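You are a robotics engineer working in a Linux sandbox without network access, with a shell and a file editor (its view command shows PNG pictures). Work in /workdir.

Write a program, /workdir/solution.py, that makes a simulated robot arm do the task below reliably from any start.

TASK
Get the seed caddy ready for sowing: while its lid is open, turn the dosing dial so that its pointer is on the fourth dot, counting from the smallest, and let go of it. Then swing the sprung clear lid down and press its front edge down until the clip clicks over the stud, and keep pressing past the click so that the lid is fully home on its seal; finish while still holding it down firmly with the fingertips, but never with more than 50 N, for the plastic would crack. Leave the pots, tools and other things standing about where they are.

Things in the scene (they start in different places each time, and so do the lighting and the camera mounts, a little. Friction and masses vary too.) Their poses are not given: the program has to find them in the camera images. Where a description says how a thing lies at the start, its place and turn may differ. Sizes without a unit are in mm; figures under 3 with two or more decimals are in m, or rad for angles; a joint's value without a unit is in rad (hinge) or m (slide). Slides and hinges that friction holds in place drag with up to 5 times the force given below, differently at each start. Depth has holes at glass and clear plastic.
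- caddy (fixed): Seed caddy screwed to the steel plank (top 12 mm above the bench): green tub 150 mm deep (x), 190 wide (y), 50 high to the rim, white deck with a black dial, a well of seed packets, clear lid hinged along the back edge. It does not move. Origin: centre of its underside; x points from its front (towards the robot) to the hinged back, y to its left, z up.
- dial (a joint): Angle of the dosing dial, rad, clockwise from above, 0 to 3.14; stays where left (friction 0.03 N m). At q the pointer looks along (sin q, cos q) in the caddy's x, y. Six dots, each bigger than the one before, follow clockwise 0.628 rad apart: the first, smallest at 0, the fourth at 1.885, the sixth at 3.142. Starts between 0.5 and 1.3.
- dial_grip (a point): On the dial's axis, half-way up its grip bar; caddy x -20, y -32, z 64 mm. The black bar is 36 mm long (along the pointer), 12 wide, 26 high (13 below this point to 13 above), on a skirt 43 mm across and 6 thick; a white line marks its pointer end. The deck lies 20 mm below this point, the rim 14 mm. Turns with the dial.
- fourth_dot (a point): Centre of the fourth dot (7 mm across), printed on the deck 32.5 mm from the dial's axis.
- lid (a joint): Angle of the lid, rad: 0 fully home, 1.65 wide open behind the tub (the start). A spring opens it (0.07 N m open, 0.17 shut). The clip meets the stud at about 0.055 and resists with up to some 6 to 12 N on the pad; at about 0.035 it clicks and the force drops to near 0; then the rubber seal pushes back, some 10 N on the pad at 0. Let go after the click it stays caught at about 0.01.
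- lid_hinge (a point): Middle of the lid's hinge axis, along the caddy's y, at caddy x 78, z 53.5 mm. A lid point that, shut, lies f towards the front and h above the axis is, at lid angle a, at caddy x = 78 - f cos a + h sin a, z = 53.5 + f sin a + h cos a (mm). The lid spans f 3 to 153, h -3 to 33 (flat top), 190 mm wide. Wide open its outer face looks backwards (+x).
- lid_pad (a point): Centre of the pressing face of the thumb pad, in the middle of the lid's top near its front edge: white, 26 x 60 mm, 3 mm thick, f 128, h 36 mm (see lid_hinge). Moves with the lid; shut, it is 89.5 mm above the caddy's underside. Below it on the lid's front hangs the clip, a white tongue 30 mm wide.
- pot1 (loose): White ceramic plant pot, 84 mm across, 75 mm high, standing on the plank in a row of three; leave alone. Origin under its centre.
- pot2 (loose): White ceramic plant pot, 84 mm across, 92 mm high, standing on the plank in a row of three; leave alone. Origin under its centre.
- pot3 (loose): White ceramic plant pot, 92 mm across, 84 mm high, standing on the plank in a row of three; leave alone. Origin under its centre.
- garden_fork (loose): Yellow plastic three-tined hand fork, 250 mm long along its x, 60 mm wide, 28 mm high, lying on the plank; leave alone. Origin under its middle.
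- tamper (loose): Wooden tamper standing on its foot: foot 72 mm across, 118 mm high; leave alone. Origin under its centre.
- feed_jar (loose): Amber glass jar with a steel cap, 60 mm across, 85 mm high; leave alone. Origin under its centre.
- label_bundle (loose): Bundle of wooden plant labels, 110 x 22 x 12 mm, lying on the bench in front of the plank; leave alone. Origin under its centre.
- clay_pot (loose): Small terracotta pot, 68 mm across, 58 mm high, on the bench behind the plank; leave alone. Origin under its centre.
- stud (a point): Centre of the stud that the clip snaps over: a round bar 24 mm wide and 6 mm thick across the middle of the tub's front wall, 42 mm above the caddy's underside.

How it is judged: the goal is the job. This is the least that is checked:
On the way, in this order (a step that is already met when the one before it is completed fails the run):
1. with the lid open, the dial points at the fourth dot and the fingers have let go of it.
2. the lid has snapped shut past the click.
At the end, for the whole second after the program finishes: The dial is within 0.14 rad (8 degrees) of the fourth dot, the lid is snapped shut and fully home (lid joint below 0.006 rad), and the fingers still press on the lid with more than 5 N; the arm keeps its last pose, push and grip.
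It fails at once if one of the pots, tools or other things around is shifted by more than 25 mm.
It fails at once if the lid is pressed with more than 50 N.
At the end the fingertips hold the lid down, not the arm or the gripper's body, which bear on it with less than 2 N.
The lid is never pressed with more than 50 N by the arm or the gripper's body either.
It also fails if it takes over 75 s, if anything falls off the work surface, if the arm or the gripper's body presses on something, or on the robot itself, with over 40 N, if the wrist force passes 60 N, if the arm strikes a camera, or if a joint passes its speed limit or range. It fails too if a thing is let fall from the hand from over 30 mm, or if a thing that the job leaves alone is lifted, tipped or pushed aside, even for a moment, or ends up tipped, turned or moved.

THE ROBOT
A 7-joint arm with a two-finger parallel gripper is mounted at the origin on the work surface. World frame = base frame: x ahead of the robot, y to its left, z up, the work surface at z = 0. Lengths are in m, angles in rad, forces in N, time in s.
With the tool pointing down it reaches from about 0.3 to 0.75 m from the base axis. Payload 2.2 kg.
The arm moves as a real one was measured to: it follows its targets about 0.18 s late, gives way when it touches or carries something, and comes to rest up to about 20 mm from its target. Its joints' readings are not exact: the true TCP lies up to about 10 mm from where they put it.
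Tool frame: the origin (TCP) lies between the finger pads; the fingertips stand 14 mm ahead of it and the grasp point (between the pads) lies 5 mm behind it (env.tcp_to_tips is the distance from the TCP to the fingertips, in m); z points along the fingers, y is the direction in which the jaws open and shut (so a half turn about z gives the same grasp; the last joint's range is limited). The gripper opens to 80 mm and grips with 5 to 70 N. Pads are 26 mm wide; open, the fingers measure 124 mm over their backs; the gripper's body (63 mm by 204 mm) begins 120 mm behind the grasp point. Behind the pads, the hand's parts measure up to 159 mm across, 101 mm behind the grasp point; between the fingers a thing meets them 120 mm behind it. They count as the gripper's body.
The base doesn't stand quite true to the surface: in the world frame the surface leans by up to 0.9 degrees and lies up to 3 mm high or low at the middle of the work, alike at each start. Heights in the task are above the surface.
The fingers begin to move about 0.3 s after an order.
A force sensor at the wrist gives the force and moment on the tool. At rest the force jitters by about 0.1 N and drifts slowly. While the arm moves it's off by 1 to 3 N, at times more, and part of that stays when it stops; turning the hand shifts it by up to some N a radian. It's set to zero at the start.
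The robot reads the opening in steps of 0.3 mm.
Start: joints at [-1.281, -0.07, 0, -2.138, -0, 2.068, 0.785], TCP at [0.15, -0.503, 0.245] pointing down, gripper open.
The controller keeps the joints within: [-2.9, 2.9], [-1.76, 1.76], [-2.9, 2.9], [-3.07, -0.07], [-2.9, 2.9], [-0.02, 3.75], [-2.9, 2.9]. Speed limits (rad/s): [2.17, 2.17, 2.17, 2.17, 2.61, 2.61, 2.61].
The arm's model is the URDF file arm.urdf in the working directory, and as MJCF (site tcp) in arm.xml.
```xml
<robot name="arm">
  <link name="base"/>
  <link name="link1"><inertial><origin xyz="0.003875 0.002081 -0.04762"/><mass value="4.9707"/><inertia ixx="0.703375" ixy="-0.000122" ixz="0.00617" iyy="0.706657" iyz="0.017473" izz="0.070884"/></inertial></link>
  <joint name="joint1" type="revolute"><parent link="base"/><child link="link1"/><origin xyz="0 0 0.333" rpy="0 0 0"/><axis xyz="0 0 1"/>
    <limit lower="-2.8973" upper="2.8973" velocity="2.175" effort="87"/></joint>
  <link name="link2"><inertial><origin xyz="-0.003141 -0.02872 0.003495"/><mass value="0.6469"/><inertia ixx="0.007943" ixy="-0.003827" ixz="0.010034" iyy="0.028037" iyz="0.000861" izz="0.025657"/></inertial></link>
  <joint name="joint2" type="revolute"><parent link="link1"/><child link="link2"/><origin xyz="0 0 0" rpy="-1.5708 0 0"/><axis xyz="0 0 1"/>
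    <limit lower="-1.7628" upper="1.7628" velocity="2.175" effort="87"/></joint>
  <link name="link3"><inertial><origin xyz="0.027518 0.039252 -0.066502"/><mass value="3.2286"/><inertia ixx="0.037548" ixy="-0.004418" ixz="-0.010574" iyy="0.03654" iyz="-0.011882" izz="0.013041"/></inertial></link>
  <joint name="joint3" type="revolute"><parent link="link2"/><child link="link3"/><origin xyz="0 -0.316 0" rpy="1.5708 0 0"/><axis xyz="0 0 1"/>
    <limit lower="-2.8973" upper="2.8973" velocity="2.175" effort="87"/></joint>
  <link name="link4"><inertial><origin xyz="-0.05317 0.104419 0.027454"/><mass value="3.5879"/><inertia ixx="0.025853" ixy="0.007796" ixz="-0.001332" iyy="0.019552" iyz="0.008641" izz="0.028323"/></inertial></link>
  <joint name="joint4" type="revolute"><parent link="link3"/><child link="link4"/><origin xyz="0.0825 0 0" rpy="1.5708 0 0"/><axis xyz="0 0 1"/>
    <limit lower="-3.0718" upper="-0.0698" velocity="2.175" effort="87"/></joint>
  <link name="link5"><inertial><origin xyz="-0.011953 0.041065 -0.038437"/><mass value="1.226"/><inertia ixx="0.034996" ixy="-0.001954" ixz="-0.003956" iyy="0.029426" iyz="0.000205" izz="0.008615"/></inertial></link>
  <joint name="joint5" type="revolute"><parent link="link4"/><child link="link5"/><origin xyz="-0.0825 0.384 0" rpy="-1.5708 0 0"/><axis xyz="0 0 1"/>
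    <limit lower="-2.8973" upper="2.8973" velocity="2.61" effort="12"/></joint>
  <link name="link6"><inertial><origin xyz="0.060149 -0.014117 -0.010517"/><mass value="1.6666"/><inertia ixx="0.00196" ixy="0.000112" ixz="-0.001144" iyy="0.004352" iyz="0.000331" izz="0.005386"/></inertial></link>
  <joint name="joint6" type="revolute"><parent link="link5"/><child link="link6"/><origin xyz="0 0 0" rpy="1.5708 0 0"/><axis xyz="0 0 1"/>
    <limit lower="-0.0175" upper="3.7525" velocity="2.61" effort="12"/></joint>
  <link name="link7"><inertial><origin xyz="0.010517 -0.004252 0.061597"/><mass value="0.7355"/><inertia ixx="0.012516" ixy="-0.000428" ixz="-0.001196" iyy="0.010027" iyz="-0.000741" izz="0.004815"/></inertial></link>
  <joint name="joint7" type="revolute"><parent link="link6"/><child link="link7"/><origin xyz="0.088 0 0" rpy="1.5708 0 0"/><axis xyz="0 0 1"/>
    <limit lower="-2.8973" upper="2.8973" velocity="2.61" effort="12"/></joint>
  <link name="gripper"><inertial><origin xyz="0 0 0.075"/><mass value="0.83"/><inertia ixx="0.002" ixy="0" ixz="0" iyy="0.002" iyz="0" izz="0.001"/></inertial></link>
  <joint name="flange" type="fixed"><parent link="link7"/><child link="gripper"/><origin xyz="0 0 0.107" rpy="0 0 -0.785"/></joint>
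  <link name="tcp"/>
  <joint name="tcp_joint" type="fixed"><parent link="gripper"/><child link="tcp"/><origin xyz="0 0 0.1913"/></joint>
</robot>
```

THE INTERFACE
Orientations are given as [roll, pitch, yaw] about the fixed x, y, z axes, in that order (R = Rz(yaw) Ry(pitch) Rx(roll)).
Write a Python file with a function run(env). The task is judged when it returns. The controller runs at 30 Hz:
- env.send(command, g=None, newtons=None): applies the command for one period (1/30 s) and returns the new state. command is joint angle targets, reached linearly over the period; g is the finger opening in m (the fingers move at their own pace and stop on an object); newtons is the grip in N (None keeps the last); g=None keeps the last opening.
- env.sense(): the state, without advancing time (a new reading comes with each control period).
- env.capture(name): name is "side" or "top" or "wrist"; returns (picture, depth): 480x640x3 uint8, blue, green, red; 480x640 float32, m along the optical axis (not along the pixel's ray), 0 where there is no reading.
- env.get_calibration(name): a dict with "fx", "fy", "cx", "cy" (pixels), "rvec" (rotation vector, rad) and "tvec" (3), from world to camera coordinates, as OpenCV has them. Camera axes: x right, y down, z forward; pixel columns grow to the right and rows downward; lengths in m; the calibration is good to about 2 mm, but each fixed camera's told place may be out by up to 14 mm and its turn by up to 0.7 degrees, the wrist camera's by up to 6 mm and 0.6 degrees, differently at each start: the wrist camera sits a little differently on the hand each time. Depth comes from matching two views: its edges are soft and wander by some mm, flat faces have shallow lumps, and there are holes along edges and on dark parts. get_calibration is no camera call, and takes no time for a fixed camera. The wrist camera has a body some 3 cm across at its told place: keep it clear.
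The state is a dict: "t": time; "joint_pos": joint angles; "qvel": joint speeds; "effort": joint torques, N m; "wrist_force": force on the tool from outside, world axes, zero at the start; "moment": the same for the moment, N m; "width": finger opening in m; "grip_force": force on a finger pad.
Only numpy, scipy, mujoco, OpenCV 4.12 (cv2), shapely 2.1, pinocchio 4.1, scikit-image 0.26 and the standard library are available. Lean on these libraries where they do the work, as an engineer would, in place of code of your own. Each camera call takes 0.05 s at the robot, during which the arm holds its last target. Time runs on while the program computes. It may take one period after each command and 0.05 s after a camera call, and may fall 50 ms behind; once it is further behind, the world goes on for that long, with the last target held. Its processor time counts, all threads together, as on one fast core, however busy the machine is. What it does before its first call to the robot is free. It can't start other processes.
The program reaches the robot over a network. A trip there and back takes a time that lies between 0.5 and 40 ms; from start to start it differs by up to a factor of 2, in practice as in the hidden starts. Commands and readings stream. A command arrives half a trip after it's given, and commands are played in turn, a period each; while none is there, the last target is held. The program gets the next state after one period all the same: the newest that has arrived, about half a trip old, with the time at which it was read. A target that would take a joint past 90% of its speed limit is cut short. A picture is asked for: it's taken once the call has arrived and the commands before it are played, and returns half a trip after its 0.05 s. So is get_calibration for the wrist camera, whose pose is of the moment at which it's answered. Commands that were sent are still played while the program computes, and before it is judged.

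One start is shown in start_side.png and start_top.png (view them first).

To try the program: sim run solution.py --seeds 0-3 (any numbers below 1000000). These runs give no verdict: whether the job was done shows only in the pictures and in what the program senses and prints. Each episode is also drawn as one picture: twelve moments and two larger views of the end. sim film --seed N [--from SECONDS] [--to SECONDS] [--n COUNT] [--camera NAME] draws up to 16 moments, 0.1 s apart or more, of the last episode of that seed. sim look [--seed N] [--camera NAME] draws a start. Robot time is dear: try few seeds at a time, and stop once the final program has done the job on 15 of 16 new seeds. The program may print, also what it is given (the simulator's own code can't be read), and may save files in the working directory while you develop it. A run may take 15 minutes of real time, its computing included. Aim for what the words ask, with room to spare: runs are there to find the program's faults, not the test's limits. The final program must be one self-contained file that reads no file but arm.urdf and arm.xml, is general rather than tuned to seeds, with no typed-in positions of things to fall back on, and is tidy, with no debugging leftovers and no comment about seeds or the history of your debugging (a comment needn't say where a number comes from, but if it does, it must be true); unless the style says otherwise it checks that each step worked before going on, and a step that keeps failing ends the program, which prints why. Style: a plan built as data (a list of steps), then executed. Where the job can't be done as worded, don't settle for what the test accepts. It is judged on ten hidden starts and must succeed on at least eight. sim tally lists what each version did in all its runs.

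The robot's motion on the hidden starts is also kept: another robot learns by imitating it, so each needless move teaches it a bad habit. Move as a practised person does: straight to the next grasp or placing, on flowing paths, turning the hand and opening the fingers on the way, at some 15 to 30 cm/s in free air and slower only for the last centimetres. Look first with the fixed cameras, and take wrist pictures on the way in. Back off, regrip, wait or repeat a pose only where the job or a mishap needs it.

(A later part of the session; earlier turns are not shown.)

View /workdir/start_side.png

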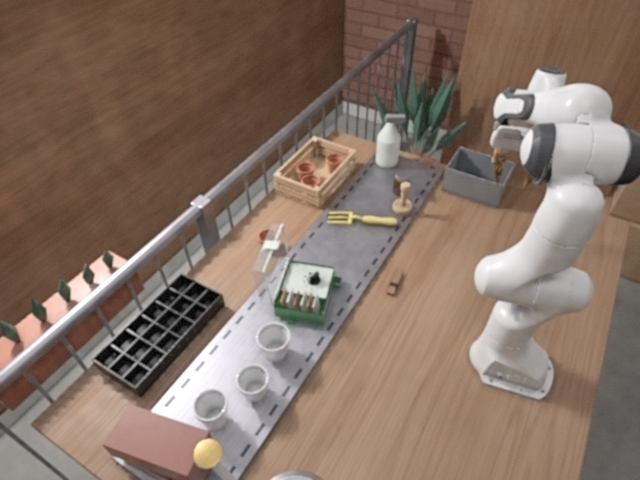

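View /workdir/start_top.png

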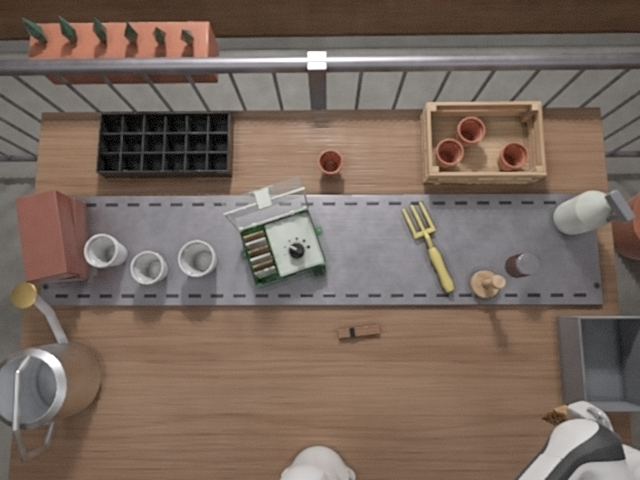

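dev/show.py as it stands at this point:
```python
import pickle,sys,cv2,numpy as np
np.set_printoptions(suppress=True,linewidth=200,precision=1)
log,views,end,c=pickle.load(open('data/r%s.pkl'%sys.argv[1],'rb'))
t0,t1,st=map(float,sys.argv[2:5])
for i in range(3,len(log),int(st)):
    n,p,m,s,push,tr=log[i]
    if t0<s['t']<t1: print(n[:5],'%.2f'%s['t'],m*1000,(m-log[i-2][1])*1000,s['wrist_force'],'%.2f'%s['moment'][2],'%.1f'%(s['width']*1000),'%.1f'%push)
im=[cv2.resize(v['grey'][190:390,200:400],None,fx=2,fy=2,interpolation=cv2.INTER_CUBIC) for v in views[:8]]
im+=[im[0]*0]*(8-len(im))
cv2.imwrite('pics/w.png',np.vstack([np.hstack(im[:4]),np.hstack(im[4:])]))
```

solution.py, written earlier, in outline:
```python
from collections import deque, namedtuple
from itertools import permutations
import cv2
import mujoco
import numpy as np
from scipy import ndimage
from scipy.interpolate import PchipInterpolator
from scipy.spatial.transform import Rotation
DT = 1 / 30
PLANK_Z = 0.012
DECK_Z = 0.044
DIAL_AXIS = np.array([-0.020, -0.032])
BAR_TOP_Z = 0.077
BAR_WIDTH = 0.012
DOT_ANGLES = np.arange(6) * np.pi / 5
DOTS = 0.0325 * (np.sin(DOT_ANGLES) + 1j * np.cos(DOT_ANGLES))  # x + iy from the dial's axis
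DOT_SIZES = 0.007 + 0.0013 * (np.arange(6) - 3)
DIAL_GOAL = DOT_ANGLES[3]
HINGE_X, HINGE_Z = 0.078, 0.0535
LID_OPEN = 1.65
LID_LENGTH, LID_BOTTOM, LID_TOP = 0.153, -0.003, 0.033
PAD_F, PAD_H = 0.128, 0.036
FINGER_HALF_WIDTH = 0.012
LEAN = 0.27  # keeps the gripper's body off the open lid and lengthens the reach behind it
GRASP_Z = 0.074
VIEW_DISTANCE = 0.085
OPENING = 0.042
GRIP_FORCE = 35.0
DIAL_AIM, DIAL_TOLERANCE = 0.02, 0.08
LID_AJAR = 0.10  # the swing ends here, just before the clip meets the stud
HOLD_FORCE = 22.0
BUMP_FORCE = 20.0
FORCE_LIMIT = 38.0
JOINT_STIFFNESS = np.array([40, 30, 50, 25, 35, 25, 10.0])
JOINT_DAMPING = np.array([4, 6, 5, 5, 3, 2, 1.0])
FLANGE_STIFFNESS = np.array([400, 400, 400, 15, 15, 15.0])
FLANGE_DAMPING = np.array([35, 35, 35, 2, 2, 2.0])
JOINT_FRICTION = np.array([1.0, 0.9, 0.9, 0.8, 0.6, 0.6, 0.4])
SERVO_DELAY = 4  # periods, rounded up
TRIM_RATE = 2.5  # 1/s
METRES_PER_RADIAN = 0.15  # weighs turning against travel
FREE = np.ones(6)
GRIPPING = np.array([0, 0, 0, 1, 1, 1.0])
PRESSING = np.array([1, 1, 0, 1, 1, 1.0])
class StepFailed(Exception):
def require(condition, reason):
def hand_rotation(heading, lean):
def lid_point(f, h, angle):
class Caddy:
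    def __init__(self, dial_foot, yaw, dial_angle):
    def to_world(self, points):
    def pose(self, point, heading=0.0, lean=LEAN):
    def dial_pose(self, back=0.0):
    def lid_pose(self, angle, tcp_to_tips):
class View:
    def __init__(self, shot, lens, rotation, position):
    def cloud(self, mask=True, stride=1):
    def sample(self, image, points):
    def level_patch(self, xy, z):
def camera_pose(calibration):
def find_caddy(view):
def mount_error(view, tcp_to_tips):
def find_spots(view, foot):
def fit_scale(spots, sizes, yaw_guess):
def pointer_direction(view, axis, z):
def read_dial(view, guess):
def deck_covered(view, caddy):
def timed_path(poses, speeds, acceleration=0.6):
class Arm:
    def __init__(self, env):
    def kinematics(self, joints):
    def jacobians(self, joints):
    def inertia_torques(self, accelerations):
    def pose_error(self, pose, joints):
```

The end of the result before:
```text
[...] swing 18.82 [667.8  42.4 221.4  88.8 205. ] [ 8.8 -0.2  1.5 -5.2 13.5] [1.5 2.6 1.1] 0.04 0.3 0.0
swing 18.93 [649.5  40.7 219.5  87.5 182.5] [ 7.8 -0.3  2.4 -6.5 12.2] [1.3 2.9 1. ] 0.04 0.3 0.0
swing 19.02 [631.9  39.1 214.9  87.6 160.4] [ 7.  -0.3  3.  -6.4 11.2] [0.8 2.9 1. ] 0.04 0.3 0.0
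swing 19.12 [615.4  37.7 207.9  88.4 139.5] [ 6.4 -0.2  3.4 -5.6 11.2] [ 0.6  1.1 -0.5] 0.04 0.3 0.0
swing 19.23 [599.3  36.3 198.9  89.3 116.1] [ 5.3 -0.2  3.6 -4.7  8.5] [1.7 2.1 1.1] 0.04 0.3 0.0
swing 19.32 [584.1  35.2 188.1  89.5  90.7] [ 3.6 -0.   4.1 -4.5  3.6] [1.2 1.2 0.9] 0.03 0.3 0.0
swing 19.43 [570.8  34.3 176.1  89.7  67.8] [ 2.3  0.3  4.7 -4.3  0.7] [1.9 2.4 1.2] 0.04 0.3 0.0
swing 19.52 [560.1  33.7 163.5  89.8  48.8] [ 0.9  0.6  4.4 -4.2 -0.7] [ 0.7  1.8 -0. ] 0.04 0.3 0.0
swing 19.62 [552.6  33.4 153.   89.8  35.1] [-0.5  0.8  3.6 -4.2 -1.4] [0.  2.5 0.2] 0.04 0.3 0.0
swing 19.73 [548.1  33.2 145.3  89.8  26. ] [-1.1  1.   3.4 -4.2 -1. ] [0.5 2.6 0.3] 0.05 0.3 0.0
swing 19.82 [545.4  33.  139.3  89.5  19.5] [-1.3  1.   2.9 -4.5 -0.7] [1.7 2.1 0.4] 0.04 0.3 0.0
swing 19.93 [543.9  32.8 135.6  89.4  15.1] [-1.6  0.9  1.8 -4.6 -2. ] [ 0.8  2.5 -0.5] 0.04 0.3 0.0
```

```bash
cd /workdir; python3 dev/show.py 35133 20.1 23 1 | cut -c1-150; python3 - <<'E'
import solution as S,pickle,numpy as np
log,views,end,c=pickle.load(open('data/r35133.pkl','rb'))
for d in views[:4]:
    v=S.View.__new__(S.View);v.__dict__=d
    sp,sz=S.find_spots(v,c['dial_foot']);print(np.round((sp-c['dial_foot'][0]-1j*c['dial_foot'][1])*1000),np.round(sz*1000,1))
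E
```

View /workdir/pics/w.png

View /workdir/pics/film_10_1.png

```text
swing 20.12 [543.7  32.5 134.9  93.2  13.8] [-1.7  0.7  1.7 -0.8 -2.6] [0.5 3.1 0.8] 0.05 0.3 0.0
press 20.24 [543.7  32.4 134.9  94.7  13.8] [-1.6  0.5  1.7  0.7 -2.6] [0.6 2.9 0.3] 0.05 0.3 0.5
press 20.27 [543.7  32.4 134.9  94.9  13.8] [-1.6  0.5  1.7  1.  -2.6] [0.7 3.2 0.7] 0.04 0.3 0.9
press 20.31 [543.7  32.3 134.9  95.1  13.8] [-1.6  0.5  1.7  1.1 -2.6] [0.6 2.9 0.2] 0.04 0.3 1.4
press 20.34 [543.7  32.3 134.9  95.2  13.7] [-1.6  0.4  1.7  1.2 -2.6] [0.8 3.1 0.6] 0.04 0.3 1.9
press 20.38 [543.7  32.3 134.9  95.3  13.7] [-1.6  0.4  1.7  1.4 -2.6] [0.5 2.7 0.5] 0.05 0.3 2.3
press 20.41 [543.7  32.3 134.8  95.4  13.6] [-1.7  0.4  1.6  1.4 -2.7] [0.7 3.  0.4] 0.04 0.3 2.8
press 20.44 [543.6  32.2 134.7  95.4  13.4] [-1.7  0.4  1.5  1.4 -3. ] [1.  3.2 0.4] 0.04 0.3 3.3
press 20.48 [543.5  32.2 134.5  95.4  12.9] [-1.8  0.3  1.2  1.4 -3.4] [0.9 2.9 0.4] 0.04 0.3 3.7
press 20.51 [543.4  32.2 134.1  95.4  12.3] [-1.9  0.3  0.8  1.4 -4.1] [1.2 3.1 0.8] 0.04 0.3 4.2
press 20.54 [543.2  32.2 133.6  95.3  11.4] [-2.1  0.3  0.4  1.3 -5. ] [1.1 3.1 1.1] 0.05 0.3 4.7
press 20.57 [543.   32.1 133.   95.3  10.2] [-2.3  0.3 -0.3  1.3 -6.1] [0.8 2.5 0.7] 0.04 0.3 5.1
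press 20.61 [542.7  32.1 132.3  95.2   8.9] [-2.6  0.2 -1.   1.2 -7.4] [0.6 2.1 0.5] 0.04 0.3 5.6
press 20.64 [542.4  32.  131.5  95.1   7.4] [-2.9  0.2 -1.8  1.1 -8.9] [0.6 2.9 0.7] 0.04 0.3 6.1
press 20.68 [542.1  32.  130.6  94.9   5.9] [ -3.2   0.1  -2.6   1.  -10.5] [0.8 2.6 0.9] 0.04 0.3 6.5
press 20.71 [541.8  31.9 129.7  94.8   4.2] [ -3.6   0.1  -3.6   0.8 -12.2] [1.2 2.7 0.8] 0.04 0.3 7.0
press 20.74 [541.4  31.8 128.7  94.7   2.5] [ -3.9  -0.   -4.5   0.7 -13.9] [0.7 2.6 0.6] 0.05 0.3 7.5
press 20.77 [541.1  31.8 127.8  94.5   0.7] [ -4.3  -0.1  -5.5   0.5 -15.7] [0.9 2.9 0.6] 0.04 0.3 7.9
press 20.81 [540.7  31.7 126.8  94.4  -1. ] [ -4.6  -0.2  -6.4   0.4 -17.4] [0.7 2.4 0.5] 0.03 0.3 8.4
press 20.84 [540.5  31.7 125.9  94.3  -2.3] [ -4.8  -0.2  -7.3   0.3 -18.7] [1.2 2.7 1.7] 0.03 0.3 8.9
press 20.88 [540.6  31.7 125.3  94.2  -2.4] [ -4.7  -0.2  -8.    0.2 -18.8] [-0.5  2.4  4.7] 0.05 0.3 9.3
press 20.91 [540.5  31.7 125.1  94.2  -2.7] [ -4.8  -0.2  -8.1   0.2 -19.1] [-0.5  2.7  5.3] 0.05 0.3 9.8
press 20.94 [540.5  31.7 125.1  94.2  -2.7] [ -4.8  -0.2  -8.1   0.2 -19.1] [-0.4  2.9  5.5] 0.05 0.3 10.3
press 20.98 [540.5  31.7 125.1  94.2  -2.7] [ -4.8  -0.2  -8.1   0.2 -19.1] [-0.2  2.9  5.5] 0.04 0.3 10.7
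press 21.01 [540.5  31.7 125.1  94.2  -2.7] [ -4.8  -0.2  -8.1   0.2 -19.1] [-0.5  3.   5.6] 0.04 0.3 11.2
press 21.04 [540.5  31.7 125.1  94.2  -2.7] [ -4.8  -0.2  -8.1   0.2 -19.1] [-0.7  2.8  5.9] 0.05 0.3 11.7
press 21.07 [540.6  31.7 125.1  94.2  -2.6] [ -4.8  -0.2  -8.1   0.2 -19. ] [-0.8  2.8  5.8] 0.05 0.3 12.1
press 21.11 [540.6  31.7 125.1  94.2  -2.5] [ -4.8  -0.2  -8.2   0.2 -18.9] [-0.8  2.7  6.1] 0.04 0.3 12.6
press 21.14 [540.6  31.7 125.   94.2  -2.3] [ -4.8  -0.2  -8.2   0.2 -18.7] [-1.   2.7  6.7] 0.04 0.3 13.1
press 21.18 [540.6  31.7 124.9  94.2  -2.1] [ -4.8  -0.2  -8.3   0.2 -18.5] [-1.   2.9  7.1] 0.05 0.3 13.5
press 21.21 [540.5  31.7 124.8  94.2  -1.9] [ -4.8  -0.2  -8.4   0.2 -18.3] [-1.4  2.7  7.9] 0.05 0.3 14.0
press 21.24 [540.5  31.7 124.7  94.2  -1.7] [ -4.8  -0.2  -8.6   0.2 -18. ] [-1.4  2.5  8.6] 0.05 0.3 14.5
press 21.27 [540.5  31.7 124.5  94.2  -1.4] [ -4.8  -0.2  -8.7   0.2 -17.7] [-1.7  2.9  9. ] 0.06 0.3 14.9
press 21.31 [540.4  31.7 124.3  94.2  -1.1] [ -4.9  -0.2  -8.9   0.2 -17.5] [-2.1  2.6  9.7] 0.06 0.3 15.4
press 21.34 [540.4  31.7 124.2  94.2  -0.8] [ -4.9  -0.2  -9.1   0.2 -17.2] [-2.4  2.7 10. ] 0.06 0.3 15.9
press 21.38 [540.3  31.7 124.   94.2  -0.5] [ -5.   -0.2  -9.3   0.2 -16.9] [-2.6  2.2 10.4] 0.05 0.3 16.3
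press 21.41 [540.3  31.7 123.8  94.2  -0.2] [ -5.   -0.2  -9.5   0.2 -16.6] [-2.4  2.4 10.8] 0.06 0.3 16.8
press 21.44 [540.2  31.7 123.5  94.2   0.1] [ -5.1  -0.2  -9.7   0.2 -16.2] [-2.7  2.3 11. ] 0.05 0.3 17.3
press 21.48 [540.1  31.7 123.2  94.2   0.5] [ -5.2  -0.2 -10.    0.2 -15.9] [-2.5  2.7 11. ] 0.06 0.3 17.7
press 21.51 [540.   31.7 122.9  94.2   0.9] [ -5.4  -0.2 -10.4   0.2 -15.5] [-2.7  2.5 10. ] 0.05 0.3 18.2
press 21.54 [539.8  31.7 122.4  94.2   1.3] [ -5.5  -0.2 -10.9   0.2 -15.1] [-2.2  2.6  9.2] 0.06 0.3 18.7
press 21.57 [539.5  31.7 121.5  94.2   1.4] [ -5.8  -0.2 -11.8   0.2 -14.9] [-1.7  2.1  5.6] 0.05 0.3 19.1
press 21.61 [539.2  31.7 119.9  94.2   1.7] [ -6.2  -0.2 -13.3   0.2 -14.7] [-2.1  1.7  6.6] 0.05 0.3 19.6
press 21.64 [538.9  31.6 118.2  94.    1.7] [ -6.4  -0.2 -15.1   0.  -14.7] [-2.6  2.2 12.2] 0.06 0.3 20.1
press 21.68 [539.   31.6 117.5  93.9   2.2] [ -6.3  -0.3 -15.7  -0.1 -14.1] [-6.   2.6 22.4] 0.06 0.3 20.5
press 21.71 [539.2  31.6 118.   93.8   3.1] [ -6.1  -0.3 -15.2  -0.2 -13.3] [-7.   2.6 16.3] 0.06 0.3 21.0
press 21.74 [539.1  31.5 118.1  93.8   3.1] [ -6.3  -0.3 -15.2  -0.1 -13.3] [-5.6  2.6 14.3] 0.06 0.3 21.5
press 21.77 [539.   31.5 118.   93.8   2.9] [ -6.4  -0.3 -15.3  -0.1 -13.5] [-4.1  2.8 15. ] 0.07 0.3 21.9
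press 21.81 [539.   31.5 118.   93.8   2.9] [ -6.4  -0.3 -15.3  -0.1 -13.5] [-4.1  2.7 15.5] 0.06 0.3 22.4
press 21.84 [539.   31.5 118.   93.8   2.9] [ -6.4  -0.3 -15.3  -0.1 -13.5] [-4.4  3.  15.3] 0.06 0.3 22.9
press 21.88 [539.   31.5 118.   93.8   2.9] [ -6.4  -0.3 -15.3  -0.1 -13.5] [-4.1  2.8 15.3] 0.06 0.3 23.3
press 21.91 [539.   31.5 118.   93.8   2.9] [ -6.4  -0.3 -15.3  -0.1 -13.4] [-4.5  2.8 15.3] 0.07 0.3 23.8
press 21.94 [539.   31.5 118.   93.8   3. ] [ -6.4  -0.3 -15.3  -0.1 -13.4] [-4.5  2.7 15.8] 0.06 0.3 24.3
press 21.98 [539.   31.5 117.9  93.8   3.1] [ -6.3  -0.3 -15.3  -0.1 -13.3] [-4.8  2.8 16.3] 0.06 0.3 24.7
press 22.01 [539.   31.5 117.9  93.8   3.2] [ -6.3  -0.3 -15.4  -0.1 -13.2] [-4.7  2.9 16.9] 0.07 0.3 25.2
press 22.04 [539.   31.5 117.8  93.8   3.3] [ -6.3  -0.3 -15.4  -0.1 -13.1] [-4.9  2.9 17.5] 0.07 0.3 25.7
press 22.07 [539.   31.5 117.8  93.8   3.4] [ -6.3  -0.3 -15.5  -0.1 -13. ] [-5.1  2.8 18.1] 0.07 0.3 26.1
press 22.11 [539.   31.5 117.8  93.8   3.5] [ -6.3  -0.3 -15.5  -0.1 -12.9] [-5.3  3.  18.4] 0.07 0.3 26.6
press 22.14 [539.   31.6 117.7  93.8   3.5] [ -6.3  -0.3 -15.5  -0.1 -12.8] [-5.5  3.  19. ] 0.05 0.3 27.1
press 22.18 [539.   31.6 117.7  93.9   3.6] [ -6.3  -0.3 -15.6  -0.1 -12.8] [-5.8  2.8 19.5] 0.06 0.3 27.5
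press 22.21 [539.   31.6 117.6  93.8   3.6] [ -6.3  -0.3 -15.6  -0.1 -12.7] [-5.9  2.8 20.2] 0.07 0.3 27.8
press 22.24 [539.   31.6 117.6  93.8   3.7] [ -6.3  -0.3 -15.6  -0.1 -12.7] [-6.1  2.7 20.9] 0.07 0.3 28.1
press 22.27 [539.   31.6 117.6  93.8   3.7] [ -6.3  -0.3 -15.7  -0.1 -12.7] [-6.1  2.5 21.5] 0.07 0.3 28.4
press 22.31 [539.   31.6 117.5  93.9   3.7] [ -6.3  -0.3 -15.7  -0.1 -12.7] [-6.5  2.6 21.5] 0.07 0.3 28.5
press 22.34 [539.   31.6 117.5  93.8   3.7] [ -6.3  -0.3 -15.7  -0.1 -12.6] [-6.7  2.7 22.2] 0.07 0.3 28.7
press 22.38 [539.   31.6 117.5  93.8   3.8] [ -6.3  -0.3 -15.7  -0.1 -12.6] [-7.1  2.3 22.6] 0.07 0.3 28.7
press 22.41 [539.1  31.6 117.5  93.8   3.8] [ -6.3  -0.3 -15.8  -0.1 -12.6] [-7.3  2.7 22.7] 0.07 0.3 28.8
press 22.44 [539.1  31.6 117.5  93.8   3.8] [ -6.3  -0.3 -15.8  -0.1 -12.5] [-7.1  2.6 23. ] 0.07 0.3 28.8
press 22.48 [539.1  31.6 117.5  93.8   3.9] [ -6.2  -0.3 -15.8  -0.1 -12.5] [-7.4  2.7 23.1] 0.07 0.3 28.8
press 22.51 [539.1  31.6 117.5  93.8   3.9] [ -6.2  -0.3 -15.8  -0.1 -12.4] [-7.8  2.6 23.2] 0.07 0.3 28.7
press 22.54 [539.1  31.6 117.5  93.8   4. ] [ -6.2  -0.3 -15.8  -0.1 -12.4] [-7.9  2.7 23.6] 0.07 0.3 28.7
[-41.-68.j -38.-63.j  29.-60.j  40.-58.j  73.-56.j  76.-55.j -33.-53.j
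   6.-34.j  20.-27.j  -5.-20.j -54.-13.j  31. -9.j -14. -6.j  29.+10.j
  15.+25.j  -4.+30.j  66.+78.j] [3.6 2.5 2.4 2.2 2.2 2.4 2.2 2.7 8.2 5.8 2.2 6.6 2.3 5.  3.8 2.3 4.1]
[-80.-70.j   5.-58.j  65.-52.j  79.-51.j -19.-47.j  -5.-35.j   5.-33.j
   4.-26.j  21.-24.j -39.-19.j -15.-19.j -44.-18.j -77.-15.j -69.-15.j
  32. -7.j  14. -4.j   9. -2.j  30.+13.j  11.+32.j  16.+76.j -43.+78.j
   6.+78.j -60.+78.j  43.+78.j] [2.  2.6 3.1 3.1 4.3 4.3 6.5 4.3 8.4 2.2 3.2 2.5 2.4 2.3 7.  4.  2.4 5.3
 5.6 3.6 3.1 2.8 2.2 2.6]
[-76.-77.j -45.-65.j   8.-61.j -51.-57.j   1.-37.j  20.-29.j  30.-12.j
  17. -6.j  28. +8.j  15.+23.j  -5.+27.j -35.+54.j -62.+63.j -62.+65.j
 -63.+69.j -63.+72.j  46.+78.j  66.+78.j] [8.5 4.8 5.9 2.5 9.3 8.1 6.6 2.5 5.1 4.1 2.3 4.2 2.5 2.3 3.3 3.1 3.2 3.6]
[-35.-62.j -30.-58.j  68.-53.j -19.-50.j  72.-52.j  78.-52.j -48.-44.j
 -10.-42.j  -5.-38.j  -1.-34.j   6.-35.j   4.-30.j  21.-24.j -43.-22.j
 -38.-22.j  32. -7.j  30.+13.j -32.+65.j -41.+73.j -34.+77.j  15.+78.j
  63.+78.j  43.+79.j   5.+79.j] [4.7 4.2 2.2 4.2 2.5 3.6 2.2 4.1 4.1 4.4 3.6 3.9 8.4 2.2 2.5 6.9 5.4 2.2
 3.1 2.3 3.3 3.1 2.4 2.1]
```

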